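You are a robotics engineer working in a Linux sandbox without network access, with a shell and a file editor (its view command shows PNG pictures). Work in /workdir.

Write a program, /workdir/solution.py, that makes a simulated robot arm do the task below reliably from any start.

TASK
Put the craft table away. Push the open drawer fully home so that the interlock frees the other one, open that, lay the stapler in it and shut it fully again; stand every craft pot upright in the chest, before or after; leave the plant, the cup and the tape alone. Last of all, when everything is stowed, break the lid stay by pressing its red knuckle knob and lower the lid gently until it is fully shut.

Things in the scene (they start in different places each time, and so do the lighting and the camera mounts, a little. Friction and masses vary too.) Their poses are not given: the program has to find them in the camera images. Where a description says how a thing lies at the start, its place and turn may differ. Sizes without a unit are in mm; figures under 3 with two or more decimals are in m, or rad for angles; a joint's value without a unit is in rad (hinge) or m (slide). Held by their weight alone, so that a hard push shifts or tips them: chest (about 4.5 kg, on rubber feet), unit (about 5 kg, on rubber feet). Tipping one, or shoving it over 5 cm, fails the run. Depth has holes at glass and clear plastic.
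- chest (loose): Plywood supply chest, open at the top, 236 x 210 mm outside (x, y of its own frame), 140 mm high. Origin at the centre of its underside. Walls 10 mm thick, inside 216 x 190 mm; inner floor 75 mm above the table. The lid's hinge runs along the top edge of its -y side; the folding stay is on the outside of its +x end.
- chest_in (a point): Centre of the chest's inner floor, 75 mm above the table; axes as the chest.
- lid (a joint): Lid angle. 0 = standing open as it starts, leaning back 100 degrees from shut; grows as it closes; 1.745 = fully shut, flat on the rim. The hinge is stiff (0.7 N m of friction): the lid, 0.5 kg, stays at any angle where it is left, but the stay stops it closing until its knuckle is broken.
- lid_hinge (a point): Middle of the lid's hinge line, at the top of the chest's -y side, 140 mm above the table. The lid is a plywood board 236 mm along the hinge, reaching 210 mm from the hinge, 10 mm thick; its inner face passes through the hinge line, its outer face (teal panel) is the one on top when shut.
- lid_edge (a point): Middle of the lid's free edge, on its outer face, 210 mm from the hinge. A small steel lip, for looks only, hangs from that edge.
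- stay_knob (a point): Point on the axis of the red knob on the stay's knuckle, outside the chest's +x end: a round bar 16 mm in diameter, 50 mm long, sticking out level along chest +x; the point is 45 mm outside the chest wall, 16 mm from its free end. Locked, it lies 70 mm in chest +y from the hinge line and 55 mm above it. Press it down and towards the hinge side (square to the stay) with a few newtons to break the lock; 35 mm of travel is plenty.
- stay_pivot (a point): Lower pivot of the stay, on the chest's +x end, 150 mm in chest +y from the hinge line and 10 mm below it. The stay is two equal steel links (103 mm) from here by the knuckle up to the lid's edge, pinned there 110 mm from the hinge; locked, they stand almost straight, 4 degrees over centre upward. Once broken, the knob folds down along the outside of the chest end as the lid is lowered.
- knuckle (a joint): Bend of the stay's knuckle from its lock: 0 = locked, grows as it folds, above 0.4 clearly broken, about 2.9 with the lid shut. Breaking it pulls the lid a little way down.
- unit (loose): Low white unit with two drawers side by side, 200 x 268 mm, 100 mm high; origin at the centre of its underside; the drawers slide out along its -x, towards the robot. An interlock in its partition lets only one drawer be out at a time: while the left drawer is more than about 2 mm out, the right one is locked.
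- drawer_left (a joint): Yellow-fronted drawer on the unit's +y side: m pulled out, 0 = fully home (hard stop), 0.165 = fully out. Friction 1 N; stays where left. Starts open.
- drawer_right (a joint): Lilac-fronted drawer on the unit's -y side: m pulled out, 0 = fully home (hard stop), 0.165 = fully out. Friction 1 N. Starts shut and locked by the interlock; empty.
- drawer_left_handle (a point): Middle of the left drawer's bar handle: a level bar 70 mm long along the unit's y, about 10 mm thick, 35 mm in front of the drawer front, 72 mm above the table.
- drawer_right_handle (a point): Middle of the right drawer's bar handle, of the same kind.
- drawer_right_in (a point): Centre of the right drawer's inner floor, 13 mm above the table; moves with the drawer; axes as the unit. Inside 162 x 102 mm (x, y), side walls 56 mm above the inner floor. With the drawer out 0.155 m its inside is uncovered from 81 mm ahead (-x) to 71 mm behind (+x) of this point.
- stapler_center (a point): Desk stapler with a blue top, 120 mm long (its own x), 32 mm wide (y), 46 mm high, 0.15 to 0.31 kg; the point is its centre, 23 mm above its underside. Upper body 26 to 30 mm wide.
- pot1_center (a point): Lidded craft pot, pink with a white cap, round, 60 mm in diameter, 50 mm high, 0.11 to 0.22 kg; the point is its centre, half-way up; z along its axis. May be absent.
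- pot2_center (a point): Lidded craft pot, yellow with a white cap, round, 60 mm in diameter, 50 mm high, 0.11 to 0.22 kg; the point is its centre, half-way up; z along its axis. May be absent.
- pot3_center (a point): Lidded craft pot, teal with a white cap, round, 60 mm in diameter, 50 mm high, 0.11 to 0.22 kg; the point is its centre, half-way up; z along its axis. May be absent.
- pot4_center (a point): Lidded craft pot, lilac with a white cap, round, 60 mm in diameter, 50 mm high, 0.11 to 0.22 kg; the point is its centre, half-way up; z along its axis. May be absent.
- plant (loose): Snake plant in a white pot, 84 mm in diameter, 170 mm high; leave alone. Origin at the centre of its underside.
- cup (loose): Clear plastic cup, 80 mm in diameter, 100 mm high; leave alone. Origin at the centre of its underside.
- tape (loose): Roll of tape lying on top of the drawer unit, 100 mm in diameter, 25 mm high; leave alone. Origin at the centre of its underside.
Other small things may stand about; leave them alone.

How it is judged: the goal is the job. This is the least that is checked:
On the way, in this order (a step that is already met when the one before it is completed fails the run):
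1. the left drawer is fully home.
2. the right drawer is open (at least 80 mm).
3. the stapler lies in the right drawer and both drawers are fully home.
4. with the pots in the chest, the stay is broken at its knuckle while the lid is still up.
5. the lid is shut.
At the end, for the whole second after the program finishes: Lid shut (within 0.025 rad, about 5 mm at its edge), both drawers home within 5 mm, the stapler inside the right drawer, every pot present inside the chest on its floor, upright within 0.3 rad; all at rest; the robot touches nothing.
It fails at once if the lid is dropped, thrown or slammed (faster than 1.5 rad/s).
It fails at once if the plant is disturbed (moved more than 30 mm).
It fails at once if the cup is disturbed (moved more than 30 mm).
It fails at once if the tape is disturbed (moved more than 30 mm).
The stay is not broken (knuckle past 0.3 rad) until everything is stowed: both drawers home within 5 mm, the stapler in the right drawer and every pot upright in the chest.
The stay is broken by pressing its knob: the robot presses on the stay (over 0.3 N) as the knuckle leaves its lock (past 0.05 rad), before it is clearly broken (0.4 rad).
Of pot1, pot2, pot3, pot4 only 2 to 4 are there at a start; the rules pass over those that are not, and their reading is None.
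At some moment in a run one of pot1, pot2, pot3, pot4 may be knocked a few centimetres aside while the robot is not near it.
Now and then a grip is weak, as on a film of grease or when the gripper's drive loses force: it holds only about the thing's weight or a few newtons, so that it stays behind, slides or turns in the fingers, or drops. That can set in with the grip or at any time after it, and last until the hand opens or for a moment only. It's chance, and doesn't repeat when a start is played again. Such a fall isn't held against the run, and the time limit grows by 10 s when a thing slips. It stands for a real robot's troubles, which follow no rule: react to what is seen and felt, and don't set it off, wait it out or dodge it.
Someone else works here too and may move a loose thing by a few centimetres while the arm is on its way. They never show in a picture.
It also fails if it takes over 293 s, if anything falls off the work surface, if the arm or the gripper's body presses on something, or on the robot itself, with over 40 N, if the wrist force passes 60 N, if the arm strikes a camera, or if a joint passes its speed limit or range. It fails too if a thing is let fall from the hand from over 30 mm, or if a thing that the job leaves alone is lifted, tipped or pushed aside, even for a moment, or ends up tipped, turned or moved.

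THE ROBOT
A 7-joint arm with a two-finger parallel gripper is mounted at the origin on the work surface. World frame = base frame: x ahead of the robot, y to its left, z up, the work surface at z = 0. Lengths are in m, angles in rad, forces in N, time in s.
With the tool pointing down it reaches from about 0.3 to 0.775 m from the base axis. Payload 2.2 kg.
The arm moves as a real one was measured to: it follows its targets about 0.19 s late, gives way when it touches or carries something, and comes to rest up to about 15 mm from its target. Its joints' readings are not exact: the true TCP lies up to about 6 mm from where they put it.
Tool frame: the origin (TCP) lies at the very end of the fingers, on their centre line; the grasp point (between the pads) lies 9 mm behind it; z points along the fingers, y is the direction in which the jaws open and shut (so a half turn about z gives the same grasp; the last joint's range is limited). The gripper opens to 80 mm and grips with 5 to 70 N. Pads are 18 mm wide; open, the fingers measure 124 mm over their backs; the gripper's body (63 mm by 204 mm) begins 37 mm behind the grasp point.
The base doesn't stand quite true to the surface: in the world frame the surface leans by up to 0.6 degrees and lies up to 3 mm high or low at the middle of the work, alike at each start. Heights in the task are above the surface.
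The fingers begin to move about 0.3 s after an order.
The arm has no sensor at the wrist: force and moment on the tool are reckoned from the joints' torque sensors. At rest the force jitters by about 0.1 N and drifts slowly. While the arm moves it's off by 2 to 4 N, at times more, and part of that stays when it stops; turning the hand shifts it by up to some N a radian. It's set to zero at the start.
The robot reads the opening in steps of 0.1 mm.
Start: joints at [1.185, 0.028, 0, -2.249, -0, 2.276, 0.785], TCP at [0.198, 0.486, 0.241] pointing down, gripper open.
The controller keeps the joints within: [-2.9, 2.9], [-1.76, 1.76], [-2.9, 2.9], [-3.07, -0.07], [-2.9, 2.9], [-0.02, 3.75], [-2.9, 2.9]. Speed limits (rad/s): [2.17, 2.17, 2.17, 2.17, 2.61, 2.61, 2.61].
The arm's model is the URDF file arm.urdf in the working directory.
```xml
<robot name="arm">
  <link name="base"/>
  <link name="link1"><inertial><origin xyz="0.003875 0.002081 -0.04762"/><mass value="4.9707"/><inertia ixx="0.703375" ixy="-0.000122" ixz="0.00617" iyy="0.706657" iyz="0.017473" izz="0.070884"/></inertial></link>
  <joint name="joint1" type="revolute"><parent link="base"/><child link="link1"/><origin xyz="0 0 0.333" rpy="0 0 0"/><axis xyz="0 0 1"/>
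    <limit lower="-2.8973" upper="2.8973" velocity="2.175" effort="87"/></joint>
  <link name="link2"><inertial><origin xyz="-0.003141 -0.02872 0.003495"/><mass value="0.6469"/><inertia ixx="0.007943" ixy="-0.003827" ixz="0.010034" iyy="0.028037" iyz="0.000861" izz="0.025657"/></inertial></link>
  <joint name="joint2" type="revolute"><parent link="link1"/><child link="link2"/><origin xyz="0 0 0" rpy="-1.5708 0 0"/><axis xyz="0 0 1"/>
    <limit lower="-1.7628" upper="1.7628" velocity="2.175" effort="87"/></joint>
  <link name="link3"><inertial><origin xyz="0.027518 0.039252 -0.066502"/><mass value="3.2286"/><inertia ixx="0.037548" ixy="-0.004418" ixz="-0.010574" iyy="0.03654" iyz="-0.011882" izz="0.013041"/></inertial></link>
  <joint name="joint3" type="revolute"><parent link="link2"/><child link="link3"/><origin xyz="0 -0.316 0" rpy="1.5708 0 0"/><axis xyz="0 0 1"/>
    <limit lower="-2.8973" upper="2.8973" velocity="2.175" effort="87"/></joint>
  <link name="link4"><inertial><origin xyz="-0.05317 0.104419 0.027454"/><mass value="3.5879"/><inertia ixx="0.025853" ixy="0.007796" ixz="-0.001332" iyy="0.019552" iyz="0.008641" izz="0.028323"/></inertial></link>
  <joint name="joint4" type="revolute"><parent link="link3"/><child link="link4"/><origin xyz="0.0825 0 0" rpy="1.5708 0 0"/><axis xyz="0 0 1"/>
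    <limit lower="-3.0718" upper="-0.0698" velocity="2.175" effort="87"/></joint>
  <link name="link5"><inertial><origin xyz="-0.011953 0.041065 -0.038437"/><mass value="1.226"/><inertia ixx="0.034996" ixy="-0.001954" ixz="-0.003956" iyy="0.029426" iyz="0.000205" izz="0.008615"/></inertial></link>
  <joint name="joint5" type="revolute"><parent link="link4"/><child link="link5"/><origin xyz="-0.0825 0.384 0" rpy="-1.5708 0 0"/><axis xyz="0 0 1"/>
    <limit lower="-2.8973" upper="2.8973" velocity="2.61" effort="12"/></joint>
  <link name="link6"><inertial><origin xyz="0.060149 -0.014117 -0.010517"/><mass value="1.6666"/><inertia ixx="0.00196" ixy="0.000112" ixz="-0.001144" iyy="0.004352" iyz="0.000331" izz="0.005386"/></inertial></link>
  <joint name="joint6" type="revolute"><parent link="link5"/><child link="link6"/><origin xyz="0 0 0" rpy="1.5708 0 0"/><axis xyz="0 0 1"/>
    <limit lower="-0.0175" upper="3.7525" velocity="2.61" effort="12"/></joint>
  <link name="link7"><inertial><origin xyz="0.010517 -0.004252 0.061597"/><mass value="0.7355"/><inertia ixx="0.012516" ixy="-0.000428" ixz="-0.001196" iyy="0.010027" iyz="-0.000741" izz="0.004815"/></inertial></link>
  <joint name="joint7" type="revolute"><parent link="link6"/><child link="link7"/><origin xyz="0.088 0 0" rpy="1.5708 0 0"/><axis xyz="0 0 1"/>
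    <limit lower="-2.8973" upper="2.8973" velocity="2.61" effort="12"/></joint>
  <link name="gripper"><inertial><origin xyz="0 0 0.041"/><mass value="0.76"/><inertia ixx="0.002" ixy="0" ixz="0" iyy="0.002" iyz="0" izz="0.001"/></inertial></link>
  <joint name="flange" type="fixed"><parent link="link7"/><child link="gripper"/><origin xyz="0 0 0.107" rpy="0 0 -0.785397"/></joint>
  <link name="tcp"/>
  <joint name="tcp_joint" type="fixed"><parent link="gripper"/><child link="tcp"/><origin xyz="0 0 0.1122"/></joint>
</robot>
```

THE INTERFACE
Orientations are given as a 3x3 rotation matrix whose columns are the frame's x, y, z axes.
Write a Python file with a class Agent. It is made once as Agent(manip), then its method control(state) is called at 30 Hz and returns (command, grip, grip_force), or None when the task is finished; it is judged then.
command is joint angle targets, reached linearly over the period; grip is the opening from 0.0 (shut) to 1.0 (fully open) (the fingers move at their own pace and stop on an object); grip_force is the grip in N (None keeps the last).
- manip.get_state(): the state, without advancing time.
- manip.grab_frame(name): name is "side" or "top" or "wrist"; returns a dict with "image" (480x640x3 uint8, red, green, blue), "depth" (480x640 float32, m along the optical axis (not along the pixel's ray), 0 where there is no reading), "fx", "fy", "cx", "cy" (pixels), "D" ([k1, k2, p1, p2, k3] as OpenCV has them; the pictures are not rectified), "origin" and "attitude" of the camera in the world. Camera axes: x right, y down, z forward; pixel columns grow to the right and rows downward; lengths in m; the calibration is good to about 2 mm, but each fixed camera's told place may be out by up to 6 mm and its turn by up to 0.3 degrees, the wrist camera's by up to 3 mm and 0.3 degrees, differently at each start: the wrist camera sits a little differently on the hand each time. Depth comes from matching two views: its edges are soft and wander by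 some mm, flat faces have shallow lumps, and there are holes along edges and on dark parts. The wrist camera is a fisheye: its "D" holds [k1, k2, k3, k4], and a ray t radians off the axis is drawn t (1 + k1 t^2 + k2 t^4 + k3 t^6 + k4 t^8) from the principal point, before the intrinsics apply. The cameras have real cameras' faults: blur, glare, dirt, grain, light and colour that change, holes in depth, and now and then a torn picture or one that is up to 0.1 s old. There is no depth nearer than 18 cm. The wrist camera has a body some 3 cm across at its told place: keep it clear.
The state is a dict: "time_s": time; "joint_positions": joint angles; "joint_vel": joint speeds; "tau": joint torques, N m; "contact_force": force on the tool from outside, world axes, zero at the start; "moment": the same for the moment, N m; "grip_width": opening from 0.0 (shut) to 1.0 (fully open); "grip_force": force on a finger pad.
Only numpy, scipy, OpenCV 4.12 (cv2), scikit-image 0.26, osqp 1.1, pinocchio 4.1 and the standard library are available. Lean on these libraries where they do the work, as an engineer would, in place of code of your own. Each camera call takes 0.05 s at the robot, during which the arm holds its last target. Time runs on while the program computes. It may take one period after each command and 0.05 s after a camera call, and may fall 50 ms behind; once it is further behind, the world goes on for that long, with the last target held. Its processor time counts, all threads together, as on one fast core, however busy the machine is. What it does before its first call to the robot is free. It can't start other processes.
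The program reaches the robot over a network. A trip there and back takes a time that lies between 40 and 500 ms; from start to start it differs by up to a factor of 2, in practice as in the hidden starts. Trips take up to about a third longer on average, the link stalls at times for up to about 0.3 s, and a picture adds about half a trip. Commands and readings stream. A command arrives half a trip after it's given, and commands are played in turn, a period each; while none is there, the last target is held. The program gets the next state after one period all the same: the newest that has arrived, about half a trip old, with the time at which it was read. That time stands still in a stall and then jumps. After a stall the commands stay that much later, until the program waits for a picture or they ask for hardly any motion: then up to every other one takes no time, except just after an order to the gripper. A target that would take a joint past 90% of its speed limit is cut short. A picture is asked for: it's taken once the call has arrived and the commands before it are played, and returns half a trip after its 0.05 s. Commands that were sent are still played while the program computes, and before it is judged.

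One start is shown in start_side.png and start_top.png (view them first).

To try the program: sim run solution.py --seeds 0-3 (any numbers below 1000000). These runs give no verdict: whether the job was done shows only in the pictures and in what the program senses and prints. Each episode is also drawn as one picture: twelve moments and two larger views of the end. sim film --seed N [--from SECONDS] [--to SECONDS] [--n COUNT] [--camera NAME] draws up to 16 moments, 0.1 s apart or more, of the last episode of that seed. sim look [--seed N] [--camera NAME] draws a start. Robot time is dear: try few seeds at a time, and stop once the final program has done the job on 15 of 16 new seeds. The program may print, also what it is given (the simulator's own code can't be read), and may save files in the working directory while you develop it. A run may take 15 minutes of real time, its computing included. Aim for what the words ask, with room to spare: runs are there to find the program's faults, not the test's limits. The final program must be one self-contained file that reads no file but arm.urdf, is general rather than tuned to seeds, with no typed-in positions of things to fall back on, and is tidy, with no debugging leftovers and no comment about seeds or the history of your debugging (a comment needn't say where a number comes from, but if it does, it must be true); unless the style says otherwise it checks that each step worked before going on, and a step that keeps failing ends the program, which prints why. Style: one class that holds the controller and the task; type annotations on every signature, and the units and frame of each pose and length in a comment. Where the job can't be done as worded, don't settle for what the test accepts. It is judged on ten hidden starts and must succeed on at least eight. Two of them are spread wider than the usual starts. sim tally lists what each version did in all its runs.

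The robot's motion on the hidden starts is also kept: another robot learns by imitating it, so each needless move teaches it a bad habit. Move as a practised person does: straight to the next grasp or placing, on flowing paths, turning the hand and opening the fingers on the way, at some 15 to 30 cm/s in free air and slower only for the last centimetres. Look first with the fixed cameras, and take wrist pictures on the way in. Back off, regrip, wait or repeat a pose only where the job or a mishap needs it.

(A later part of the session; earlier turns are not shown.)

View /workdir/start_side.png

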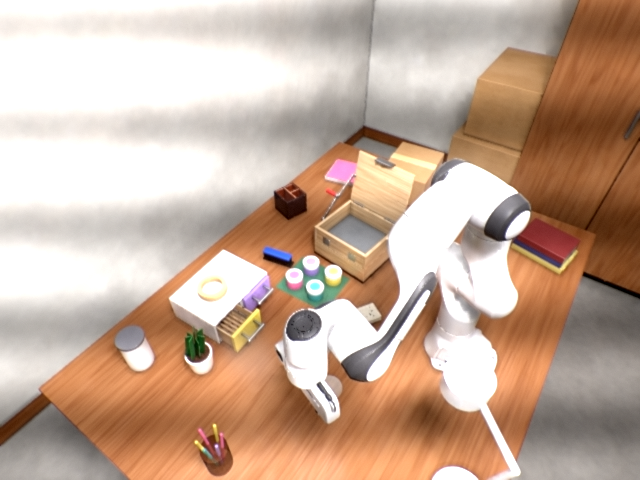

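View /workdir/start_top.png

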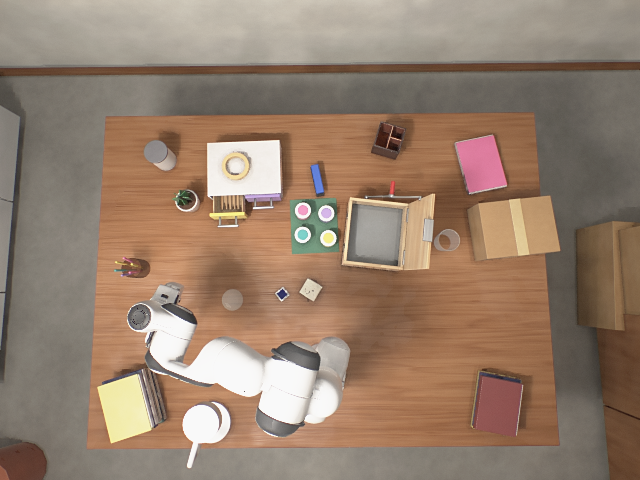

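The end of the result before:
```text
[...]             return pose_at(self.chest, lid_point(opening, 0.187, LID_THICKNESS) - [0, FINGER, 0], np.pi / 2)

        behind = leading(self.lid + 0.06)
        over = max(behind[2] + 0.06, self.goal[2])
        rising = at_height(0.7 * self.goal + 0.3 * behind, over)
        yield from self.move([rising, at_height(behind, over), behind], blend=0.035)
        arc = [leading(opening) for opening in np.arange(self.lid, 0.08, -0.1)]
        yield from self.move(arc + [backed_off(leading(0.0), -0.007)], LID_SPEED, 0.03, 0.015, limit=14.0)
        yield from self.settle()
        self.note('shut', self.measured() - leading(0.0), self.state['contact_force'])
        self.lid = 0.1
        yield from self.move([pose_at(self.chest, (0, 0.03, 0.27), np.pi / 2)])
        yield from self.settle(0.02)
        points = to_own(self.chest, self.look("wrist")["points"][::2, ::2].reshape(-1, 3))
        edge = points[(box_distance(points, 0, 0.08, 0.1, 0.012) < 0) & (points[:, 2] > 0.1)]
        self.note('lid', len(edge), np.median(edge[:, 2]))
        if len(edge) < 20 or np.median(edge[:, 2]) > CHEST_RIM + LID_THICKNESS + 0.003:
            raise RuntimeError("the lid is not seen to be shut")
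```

```bash
cd /workdir && wc -l dev/work.py && sed -n 1,450p dev/work.py
```

```bash
cd /workdir && sed -n 451,860p dev/work.py
```

```bash
cd /workdir && sed -n 861,1300p dev/work.py
```

```text
1237 dev/work.py
"""Puts the craft table away: stapler into the drawer, pots into the chest, lid shut.

Lengths are in m, angles in rad, forces in N and times in s throughout.

table frame  x, y of the world; z is the height above the work surface.
place        [x, y, yaw] of a thing's own frame in the table frame.
pose         [x, y, z, yaw, pitch, roll] of the TCP in the table frame. With all angles 0 the
             fingers point down and the wrist camera is on the +x side; pitch swings the
             fingertips towards the camera's side, roll swings them to the left of it.
box          (x, y, half length, half width[, corner radius]), level, in a thing's own frame.
shape        level slices through a thing: (height, solid boxes, width of the free rim round them).
"""
import itertools
from typing import Any, Callable, Generator, Iterator, Optional, Sequence

import cv2
import numpy as np
import pinocchio as pin
from scipy.optimize import least_squares
from scipy.spatial.transform import Rotation

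Array = np.ndarray
Vector = Sequence[float] | Array
Shape = list[tuple[float, list[tuple[float, ...]], float]]
View = dict[str, Any]
Steps = Iterator[None]  # an action; it yields once a control period

PERIOD = 1 / 30
TRIES = 4

# Motion.
FAST, PUSH_SPEED, LID_SPEED, SLOW = 0.27, 0.16, 0.11, 0.05  # m/s
ACCELERATION = 0.7  # m/s^2
METRIC = np.array([1, 1, 1, 0.15, 0.25, 0.25])  # m of path per m or rad of a pose
YAW_RANGE = (-1.8, 3.3)  # of the hand, from the bearing of the TCP
ELBOW_RANGE = (-3.01, -0.75)  # of joint 4
REACH = (0.3, 0.74)  # from the base axis, for looking down from above

# The arm as springs, at the flange and in each joint, that work against dry friction and a load.
FLANGE_STIFFNESS = np.diag([400.0, 400.0, 400.0, 15.0, 15.0, 15.0])  # N/m, N m/rad
JOINT_STIFFNESS = np.diag([40.0, 30.0, 50.0, 25.0, 35.0, 25.0, 10.0])  # N m/rad
JOINT_FRICTION = np.array([0.75, 0.85, 0.8, 0.68, 0.62, 0.66, 0.28])  # N m
LOAD = 2.0  # N, downwards at the flange
TCP_STIFFNESS = 550.0  # N/m, roughly, of them all together
JOINT_ZERO = np.array([0, 0, 0, 0, 0, 0, -0.021])  # true less read angles

# Hand; lengths in the tool frame.
OPEN = 0.08
FIRM, LIGHT = 22.0, 6.0  # N, grips for carrying and for letting a thing right itself
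FINGER = 0.009  # half the width of a finger, along x
ROOM = 0.012  # clearance sought all round the hand

# The part of the table that is searched: its middle (a place) and its half sizes.
WORK, WORK_HALF = (0.53, 0.0, 0.0), (0.32, 0.6)

# Drawer unit; lengths in its own frame.
UNIT_TOP = (0.100, [(0, 0, 0.100, 0.134)], 0.02)
LEFT, RIGHT = 0.0655, -0.0655  # y of the drawers
HANDLE_X, HANDLE_RADIUS = -0.147, 0.005  # of the bar, drawer home
HANDLE_Z = 0.062  # of the TCP when it works a handle
PUSH_X, HOOK_X, PULL_X = -0.1605, -0.128, -0.1335  # of the TCP: on the bar, in the gap, behind the bar
DRAWER_X, DRAWER_FLOOR = -0.016, 0.013  # middle of the inner floor, drawer home
DRAWER_TRAVEL = 0.165
DRAWER_INSIDE = (DRAWER_X - DRAWER_TRAVEL, RIGHT, 0.081, 0.051)  # of the right one, fully out

# Chest; lengths in its own frame.
CHEST_FLOOR, CHEST_RIM = 0.075, 0.140
CHEST_OUTSIDE, CHEST_INSIDE = (0, 0, 0.118, 0.105), (0, 0, 0.108, 0.095)
CHEST_WALLS = [(0, 0.100, 0.118, 0.005), (0, -0.100, 0.118, 0.005),
               (0.113, 0, 0.005, 0.105), (-0.113, 0, 0.005, 0.105)]
CHEST: Shape = [(CHEST_FLOOR, [CHEST_INSIDE], 0.0), (CHEST_RIM, CHEST_WALLS, 0.02)]
# Spots for the pots, as (x, y, yaw of the hand), from which the hand keeps off the lid and the stay.
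# The first is the farthest from both, in case the chest is moved as the hand comes down.
SPOTS = np.array([(-0.008, 0.040, 1.57), (0, -0.048, 1.57), (0.064, 0.032, 0.2), (-0.068, 0, 0)])
HINGE = np.array([0, -0.105, CHEST_RIM])
LID_OPEN, LID_LENGTH, LID_THICKNESS = 1.745, 0.210, 0.010
STAY_PIVOT, STAY_LINK = HINGE + [0.161, 0.150, -0.010], 0.103  # x is where the knob is pressed
KNOB, KNOB_RADIUS = HINGE + [0.161, 0.070, 0.055], 0.008  # locked

# Pots and stapler; heights from their undersides.
POT_RADIUS, POT_HEIGHT, POT_GRASP = 0.030, 0.050, 0.029
POT_TURN = (-0.95, 1.15)  # how far the hand can be pitched at the table to right a fallen pot
STAPLER_HEIGHT, STAPLER_GRASP, STAPLER_OPENING = 0.046, 0.023, 0.072
STAPLER: Shape = [(STAPLER_HEIGHT, [(0, 0, 0.055, 0.0145)], 0.012)]


def transform(place: Vector) -> Array:
    """The homogeneous 3x3 matrix from the frame of `place` to the table frame."""
    c, s = np.cos(place[2]), np.sin(place[2])
    return np.array([[c, -s, place[0]], [s, c, place[1]], [0, 0, 1]])


def to_table(place: Vector, points: Vector) -> Array:
    """Points ([..., 2] or [..., 3]) of the frame of `place`, in the table frame."""
    result = np.array(points, float)
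    result[..., :2] = result[..., :2] @ transform(place)[:2, :2].T + place[:2]
    return result


def to_own(place: Vector, points: Vector) -> Array:
    """Points ([..., 2] or [..., 3]) of the table frame, in the frame of `place`."""
    result = np.array(points, float)
    result[..., :2] = (result[..., :2] - place[:2]) @ transform(place)[:2, :2]
    return result


def pose_at(place: Vector, point: Vector, yaw: float = 0.0, pitch: float = 0.0) -> Array:
    """The pose with the given point and yaw in the frame of `place`."""
    return np.r_[to_table(place, point), place[2] + yaw, pitch, 0.0]


def attitude(pose: Array) -> Array:
    """The rotation matrix of the tool frame at `pose`."""
    return pin.rpy.rpyToMatrix(np.pi + pose[5], -pose[4], pose[3])


def at_height(pose: Array, height: float) -> Array:
    """`pose` moved straight up or down to `height` above the table."""
    return np.r_[pose[:2], height, pose[3:]]


def backed_off(pose: Array, distance: float) -> Array:
    """`pose` drawn back by `distance` along the fingers."""
    return np.r_[pose[:3] - distance * attitude(pose)[:, 2], pose[3:]]


def box_distance(points: Array, x: float, y: float, half_x: float, half_y: float,
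                 radius: float = 0.0) -> Array:
    """Signed level distance of points from a box in the same frame, negative inside."""
    dx = abs(points[..., 0] - x) - half_x + radius
    dy = abs(points[..., 1] - y) - half_y + radius
    outside = np.hypot(np.maximum(dx, 0), np.maximum(dy, 0))
    return outside + np.minimum(np.maximum(dx, dy), 0) - radius


def outline(shape: Shape, place: Vector) -> Array:
    """Points (table frame) along the edges of all the slices of a thing."""
    points = []
    for height, boxes, _ in shape:
        for x, y, half_x, half_y, *rounded in boxes:
            angle = np.linspace(0, 2 * np.pi, 8 * int(1 + (half_x + half_y) / 0.012) + 1)
            edge = np.c_[np.cos(angle), np.sin(angle)]
            if not rounded:
                edge /= abs(edge).max(axis=1, keepdims=True)
            points.append(np.c_[edge * (half_x, half_y) + (x, y), np.full(len(edge), height)])
    return to_table(place, np.vstack(points))


def pot_shape(floor: float) -> Shape:
    """An upright pot on a floor at that height above the table."""
    return [(floor + POT_HEIGHT, [(0, 0, POT_RADIUS, POT_RADIUS, POT_RADIUS)], 0.012)]


def pot_half_height(tilt: float) -> float:
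    """How far a pot reaches above and below its centre when its axis is `tilt` from upright."""
    return POT_RADIUS * abs(np.sin(tilt)) + POT_HEIGHT / 2 * abs(np.cos(tilt))


def drawer_shape(*drawers: tuple[float, float]) -> Shape:
    """Fronts and handles, in the unit's frame, of drawers given as (y, how far out)."""
    fronts = [(-0.106 - out, y, 0.006, 0.063) for y, out in drawers]
    bars = [(HANDLE_X - out, y, HANDLE_RADIUS, 0.039) for y, out in drawers]
    posts = [(-0.129 - out, y + side, 0.017, 0.004) for y, out in drawers for side in (-0.029, 0.029)]
    return [(0.092, fronts, 0.012), (0.076, bars + posts, 0.010)]


def unit_shape(right_out: float) -> Shape:
    """The unit with its left drawer home and its right one `right_out` out."""
    shape = [UNIT_TOP] + drawer_shape((LEFT, 0.0), (RIGHT, right_out))
    if right_out > 0.02:
        walls = [(-0.1 - right_out / 2, RIGHT + side, right_out / 2, 0.002) for side in (-0.053, 0.053)]
        shape.append((0.069, walls, 0.012))
    return shape


def lid_point(opening: float, radius: float, depth: float) -> Array:
    """The point (chest frame) `radius` from the hinge and `depth` out from the lid's inner face."""
    c, s = np.cos(opening), np.sin(opening)
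    return HINGE + [0, radius * c - depth * s, radius * s + depth * c]


def chest_edges() -> Array:
    """Points (chest frame) on the rim, the open lid, the locked stay and its knob."""
    board = [lid_point(LID_OPEN, radius, 0.0) for radius in np.linspace(0, LID_LENGTH, 8)]
    links = np.r_[np.linspace(STAY_PIVOT, KNOB, 8), np.linspace(KNOB, lid_point(LID_OPEN, 0.11, 0.0), 6)]
    shape = [(CHEST_RIM - 0.004, CHEST_WALLS, 0.0)]  # the hand's body has to come close to the rim
    shape += [(z, [(0, y, 0.118, 0.001)], 0.0) for _, y, z in board]
    shape += [(z + KNOB_RADIUS, [(0.126, y, 0.006, 0.006)], 0.0) for _, y, z in links]
    shape.append((KNOB[2] + KNOB_RADIUS, [(0.154, KNOB[1], 0.025, KNOB_RADIUS)], 0.0))
    return outline(shape, (0, 0, 0))


def reachable_spots(edges: Array) -> Array:
    """Rows of (x, y, yaw of the hand, room), chest frame, where a pot can be stood in the chest."""
    spots = []
    for x, y in itertools.product(np.linspace(-0.072, 0.072, 37), np.linspace(-0.06, 0.06, 31)):
        for yaw in np.linspace(-0.39, 2.355, 15):
            pose = np.array([x, y, CHEST_FLOOR + POT_GRASP, yaw, 0, 0])
            to_wall = -box_distance(pose, *CHEST_INSIDE) - POT_RADIUS
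            spots.append((x, y, yaw, min(to_wall, clearance(pose, 2 * POT_RADIUS, edges))))
    return np.array([spot for spot in spots if spot[3] > 0.004])


def evidence(views: list[View], height: float, corner: Vector, cell: float, size: Vector) -> Array:
    """A level slice of the scene: 1 where it shows a surface, -1 where it is seen through, else 0.

    It has `size` (columns, rows) cells along the x and y of the place `corner`.
    """
    grid = np.insert(transform(corner) * [cell, cell, 1], 2, [0, 0, height], axis=0)
    total = 0.0
    for view in views:
        above = view["heights"] - height
        seen = (abs(above) <= view["noise"]).astype(np.float32) - (above < -view["noise"])
        total = total + cv2.warpPerspective(seen, view["projection"] @ grid, tuple(map(int, size)),
                                            flags=cv2.INTER_LINEAR | cv2.WARP_INVERSE_MAP)
    return np.clip(total, -1, 1)


def match(views: list[View], shape: Shape, guess: Vector, reach: tuple[float, float],
          turns: Vector, cell: float) -> Array:
    """Agreement (-1 to 1) of the views with a shape, indexed [turn, y, x] and centred on `guess`.

    The shape is shifted up to `reach` along the x and y of `guess`, in steps of `cell`.
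    """
    shift = np.rint(np.array(reach) / cell).astype(int)
    scores = 0.0
    for height, boxes, rim in shape:
        edges = outline([(height, boxes, rim)], (0, 0, 0))[:, :2]
        swept = np.vstack([to_table((0, 0, turn), edges) for turn in turns])
        first = np.floor((swept.min(axis=0) - rim) / cell).astype(int) - 1
        last = np.ceil((swept.max(axis=0) + rim) / cell).astype(int) + 1
        cells = np.dstack(np.meshgrid(*map(np.arange, first, last + 1))).astype(np.float32) * cell
        distance = np.min([box_distance(cells, *box) for box in boxes], axis=0)
        template = (np.clip(-2 * distance / cell, -1, 1) * (distance < rim)).astype(np.float32)
        for part in (template > 0, template < 0):
            template[part] /= 2 * len(shape) * abs(template[part].sum())
        corner = np.r_[to_table(guess, (first - shift) * cell), guess[2]]
        scene = evidence(views, height, corner, cell, last + 1 - first + 2 * shift)
        turned = (cv2.warpAffine(template, cv2.getRotationMatrix2D((-first).tolist(), -np.degrees(turn), 1),
                                 template.shape[::-1]) for turn in turns)
        scores = scores + np.array([cv2.matchTemplate(scene, t, cv2.TM_CCORR) for t in turned])
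    return scores


def peak(scores: Array) -> Array:
    """Where an array is largest, in fractions of a cell from its centre."""
    index = np.array(np.unravel_index(scores.argmax(), scores.shape))
    result = index - (np.array(scores.shape) - 1) / 2
    for axis, step in enumerate(np.eye(scores.ndim, dtype=int)):
        if 0 < index[axis] < scores.shape[axis] - 1:
            before, top, after = (scores[tuple(index + k * step)] for k in (-1, 0, 1))
            result[axis] += (after - before) / (2 * (2 * top - before - after) + 1e-9)
    return result


def locate(views: list[View], shape: Shape, guess: Vector, reach: tuple[float, float],
           turn: float, cell: float) -> tuple[Array, float]:
    """The place within `reach` and `turn` of `guess` where a shape fits best, and how well."""
    size = max(max(abs(box[0]) + box[2], abs(box[1]) + box[3]) for _, boxes, _ in shape for box in boxes)
    step = 1.5 * cell / size
    count = int(np.ceil(turn / step))
    scores = match(views, shape, guess, reach, np.arange(-count, count + 1) * step, cell)
    turned, y, x = peak(scores)
    return np.r_[to_table(guess, (x * cell, y * cell)), guess[2] + turned * step], float(scores.max())


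def track(view: View, shape: Shape, guess: Vector, turn: float, cell: float) -> tuple[Array, float]:
    """Like `locate`, for a thing that may have been moved a few centimetres: coarse, then fine."""
    rough, _ = locate([view], shape, guess, (0.06, 0.06), turn, 2.5 * cell)
    return locate([view], shape, rough, (3 * cell, 3 * cell), 0.025, cell)


def find_pots(views: list[View], floor: float, middle: Vector, reach: tuple[float, float],
              known: list[Array], cell: float) -> list[Array]:
    """The upright pots on a floor ([x, y], table frame): those seen, and known ones out of sight."""
    scores = match(views, pot_shape(floor), middle, reach, [0.0], cell)[0]
    centre = (np.array(scores.shape[::-1]) - 1) / 2
    seen = []
    while scores.max() > 0.6:
        offset = peak(scores)[::-1]
        seen.append(to_table(middle, offset * cell))
        cv2.circle(scores, np.rint(centre + offset).astype(int).tolist(), int(0.045 / cell), -1, -1)
    hidden = []
    for pot in known:
        gone = evidence(views, floor + POT_HEIGHT, (*pot - 0.016, 0), 0.004, (9, 9)).mean() < -0.6
        if not gone and all(np.linalg.norm(pot - other) > 0.05 for other in seen):
            hidden.append(pot)
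    return seen + hidden


def fit_pot(points: Array) -> tuple[Array, Array, float]:
    """Centre and axis (table frame) of the pot that these points lie on, and their mean misfit."""
    sample = points[::1 + len(points) // 300].astype(float)

    def misfit(guess: Array) -> Array:
        """Distances from the pot with centre guess[:3] and axis guess[3:]."""
        offsets = sample - guess[:3]
        along = offsets @ guess[3:] / np.linalg.norm(guess[3:])
        across = np.sqrt(np.maximum((offsets ** 2).sum(axis=1) - along ** 2, 0))
        return box_distance(np.c_[across, along], 0, 0, POT_RADIUS, POT_HEIGHT / 2)

    middle = np.r_[sample[:, :2].mean(axis=0), np.percentile(sample[:, 2], 95) - POT_RADIUS]
    axes = [(0, 0, 1), (1, 0, 0), (0, 1, 0), (1, 1, 1), (1, -1, 1), (-1, 1, 1), (-1, -1, 1)]
    fits = [least_squares(misfit, np.r_[middle, 0.03 * np.array(axis)], loss="soft_l1", f_scale=0.002,
                          max_nfev=25) for axis in axes]
    best = min(fits, key=lambda fit: fit.cost)
    return best.x[:3], best.x[3:] / np.linalg.norm(best.x[3:]), float(abs(best.fun).mean())


def cap_direction(view: View, centre: Array, axis: Array) -> Array:
    """`axis` or its opposite (table frame): the one that points to the pot's white cap."""
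    axis = axis if axis[2] >= 0 else -axis
    offsets = view["points"].reshape(-1, 3) - centre
    near = abs(offsets).max(axis=1) < 0.045
    along = offsets[near] @ axis
    across = np.linalg.norm(offsets[near] - along[:, None] * axis, axis=1)
    colours = view["colours"].reshape(-1, 3)[near] + 1.0
    tint = np.ptp(colours, axis=1) / colours.max(axis=1)
    on_pot = (across < POT_RADIUS + 0.003) & (abs(along) < POT_HEIGHT / 2 + 0.004)
    upper, lower = (on_pot & (across > 0.023) & (end * along > 0.018) for end in (1, -1))
    painted = on_pot & ((across < 0.015) | (abs(along) < 0.01))
    if min(upper.sum(), painted.sum()) < 30:
        return axis
    if axis[2] < 0.3 and lower.sum() >= 30:
        return axis if np.median(tint[upper]) < np.median(tint[lower]) else -axis
    return -axis if np.median(tint[upper]) > max(0.13, 0.8 * np.median(tint[painted])) else axis


def clearance(pose: Array, width: float, obstacles: Array) -> float:
    """Least distance of points (table frame) from the hand, `width` open, on its way in to `pose`."""
    points = (obstacles - pose[:3]) @ attitude(pose)
    # Fingertips, finger roots, body, camera and wrist: (box, z of its lower end), tool frame.
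    parts = [((0, 0, 0.010, width / 2 + 0.015), 0.0), ((0, 0, 0.012, width / 2 + 0.023), -0.018),
             ((0, 0, 0.032, 0.102), -0.046), ((0.060, 0.007, 0.028, 0.018), -0.074),
             ((0, 0, 0.055, 0.055, 0.055), -0.110)]
    return min(np.maximum(box_distance(points, *box), points[:, 2] - end).min(initial=1.0)
               for box, end in parts)


def roomiest(poses: list[Array], costs: Vector, width: float, obstacles: Array) -> Array:
    """The cheapest of the poses, each 5 mm of room that the hand lacks adding 1 to its cost."""
    best, lowest = poses[0], np.inf
    for index in np.argsort(costs):
        if costs[index] >= lowest:
            break
        near = obstacles[abs(obstacles[:, :2] - poses[index][:2]).max(axis=1) < 0.25]
        cost = costs[index] + max(0.0, ROOM - clearance(poses[index], width, near)) / 0.005
        if cost < lowest:
            best, lowest = poses[index], cost
    return best


def reachable_yaws(point: Vector, yaw: float, step: float) -> Array:
    """The yaws, whole steps from `yaw`, that the hand can have above a point of the table frame."""
    low, high = (np.arctan2(point[1], point[0]) + np.array(YAW_RANGE) - yaw) / step
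    return yaw + step * np.arange(np.ceil(low), np.floor(high) + 1)


def damped_solve(matrix: Array, target: Array) -> Array:
    """The short x for which matrix @ x is nearest to `target`, even close to a singularity."""
    return matrix.T @ np.linalg.solve(matrix @ matrix.T + 1e-4 * np.eye(len(target)), target)


def trajectory(waypoints: list[Array], speed: float, blend: float, slow_end: float) -> Array:
    """Poses, one a period, from rest to rest along waypoints with their corners rounded.

    Rounding begins at most `blend` from a corner; with a `slow_end` the speed tapers off, to be
    slow over that last stretch.
    """
    corners = [waypoints[0]]
    for point in waypoints[1:]:
        if np.linalg.norm((point - corners[-1]) * METRIC) > 5e-4:
            corners.append(point)
    if len(corners) == 1:
        return np.array(waypoints[-1:])
    path = [corners[0]]
    u = np.linspace(0, 1, 16)[:, None]
    for i in range(1, len(corners) - 1):
        ends = []
        for j in (i - 1, i + 1):
            leg = corners[j] - corners[i]
            share = 0.9 if j in (0, len(corners) - 1) else 0.49
            ends.append(corners[i] + leg * min(share, blend / np.linalg.norm(leg * METRIC)))
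        path.extend((1 - u) ** 2 * ends[0] + 2 * u * (1 - u) * corners[i] + u ** 2 * ends[1])
    path = np.array(path + [corners[-1]])
    along = np.r_[0, np.cumsum(np.linalg.norm(np.diff(path, axis=0) * METRIC, axis=1))]
    s, ds = np.linspace(0, along[-1], max(5, int(along[-1] / 0.003)), retstep=True)
    path = np.column_stack([np.interp(s, along, column) for column in path.T])
    bend = np.linalg.norm(np.diff(path * METRIC, 2, axis=0), axis=1) / ds ** 2
    limit = np.r_[0, np.minimum(speed ** 2, 1.5 * ACCELERATION / (bend + 1e-9)), 0]  # of speed^2
    if slow_end:
        limit = np.minimum(limit, (SLOW + 1.4 * np.maximum(s[-1] - slow_end - s, 0)) ** 2)
    v = np.sqrt((limit + 2 * ACCELERATION * abs(s[:, None] - s)).min(axis=1))
    t = np.r_[0, np.cumsum(2 * ds / (v[1:] + v[:-1]))]
    ticks = np.linspace(0, t[-1], int(t[-1] / PERIOD) + 2)[1:]
    return np.column_stack([np.interp(ticks, t, column) for column in path.T])


class Agent:
    """The controller and the task. A step that goes wrong raises RuntimeError and is tried again."""

    def __init__(self, manip: Any) -> None:
        cv2.setNumThreads(1)
        self.manip = manip
        self.model = pin.buildModelFromUrdf("arm.urdf")
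        self.data = self.model.createData()
        self.tcp, self.flange = self.model.getFrameId("tcp"), self.model.getFrameId("gripper")
        self.lenses: dict[str, tuple[Array, Array, Array]] = {}
        self.chest_edges = chest_edges()
        self.spots = reachable_spots(self.chest_edges)
        self.surface = np.zeros(3)  # its world z is surface . [x, y, 1]

        self.state = manip.get_state()
        self.fresh = True  # whether the state is newer than the one before
        self.joints = self.state["joint_positions"] + JOINT_ZERO  # that the arm is meant to have
        self.sliding = np.zeros(7)  # which way each joint last moved, -1 to 1
        self.goal = np.zeros(6)  # pose the hand is meant to have
        self.goal = self.measured()
        self.seen_from: Optional[Array] = None  # the goal when the last wrist picture was taken
        self.grip = OPEN  # commanded opening
        self.grip_force = FIRM
        self.held = 0.0  # width of the thing in the hand, 0 for none
        self.dropped = False  # whether anything has slipped from the fingers
        self.blocked: Optional[Array] = None  # pose at which it could not be set down
        self.lost: Optional[Array] = None  # [x, y], table frame, near which a thing has gone astray

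        self.unit = self.chest = self.stapler = np.zeros(3)  # places
        self.stapler_top = (STAPLER_HEIGHT, 0.0)  # height of its middle, and its slope along its x
        self.stapler_waits = True  # whether it lies untouched, a thing to keep clear of
        self.lid = LID_OPEN  # from shut
        self.left_out = self.right_out = 0.0  # how far the drawers are out
        self.unit_felt = False  # whether the hand is at the unit and has felt it where it was seen
        self.handle_error = 0.0  # felt less seen x of the handles, unit frame
        self.pots: list[Array] = []  # [x, y], table frame, of those on the table
        self.stowed: list[Array] = []  # [x, y], chest frame, of those in the chest
        self.pot_count = 0
        self.table_checked = False  # whether it has been searched once more for overlooked pots
        self.clutter = np.zeros((0, 3))  # points on all other things, table frame
        self.script = self.task()

    # ---------------------------------------------------------------- control

    def control(self, state: dict[str, Any]) -> Optional[tuple[Array, float, float]]:
        """Advances the task by one period."""
        self.fresh = state["time_s"] > self.state["time_s"]
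        self.state = state
        try:
            next(self.script)
            joints = self.solve(self.goal)
        except StopIteration:
```

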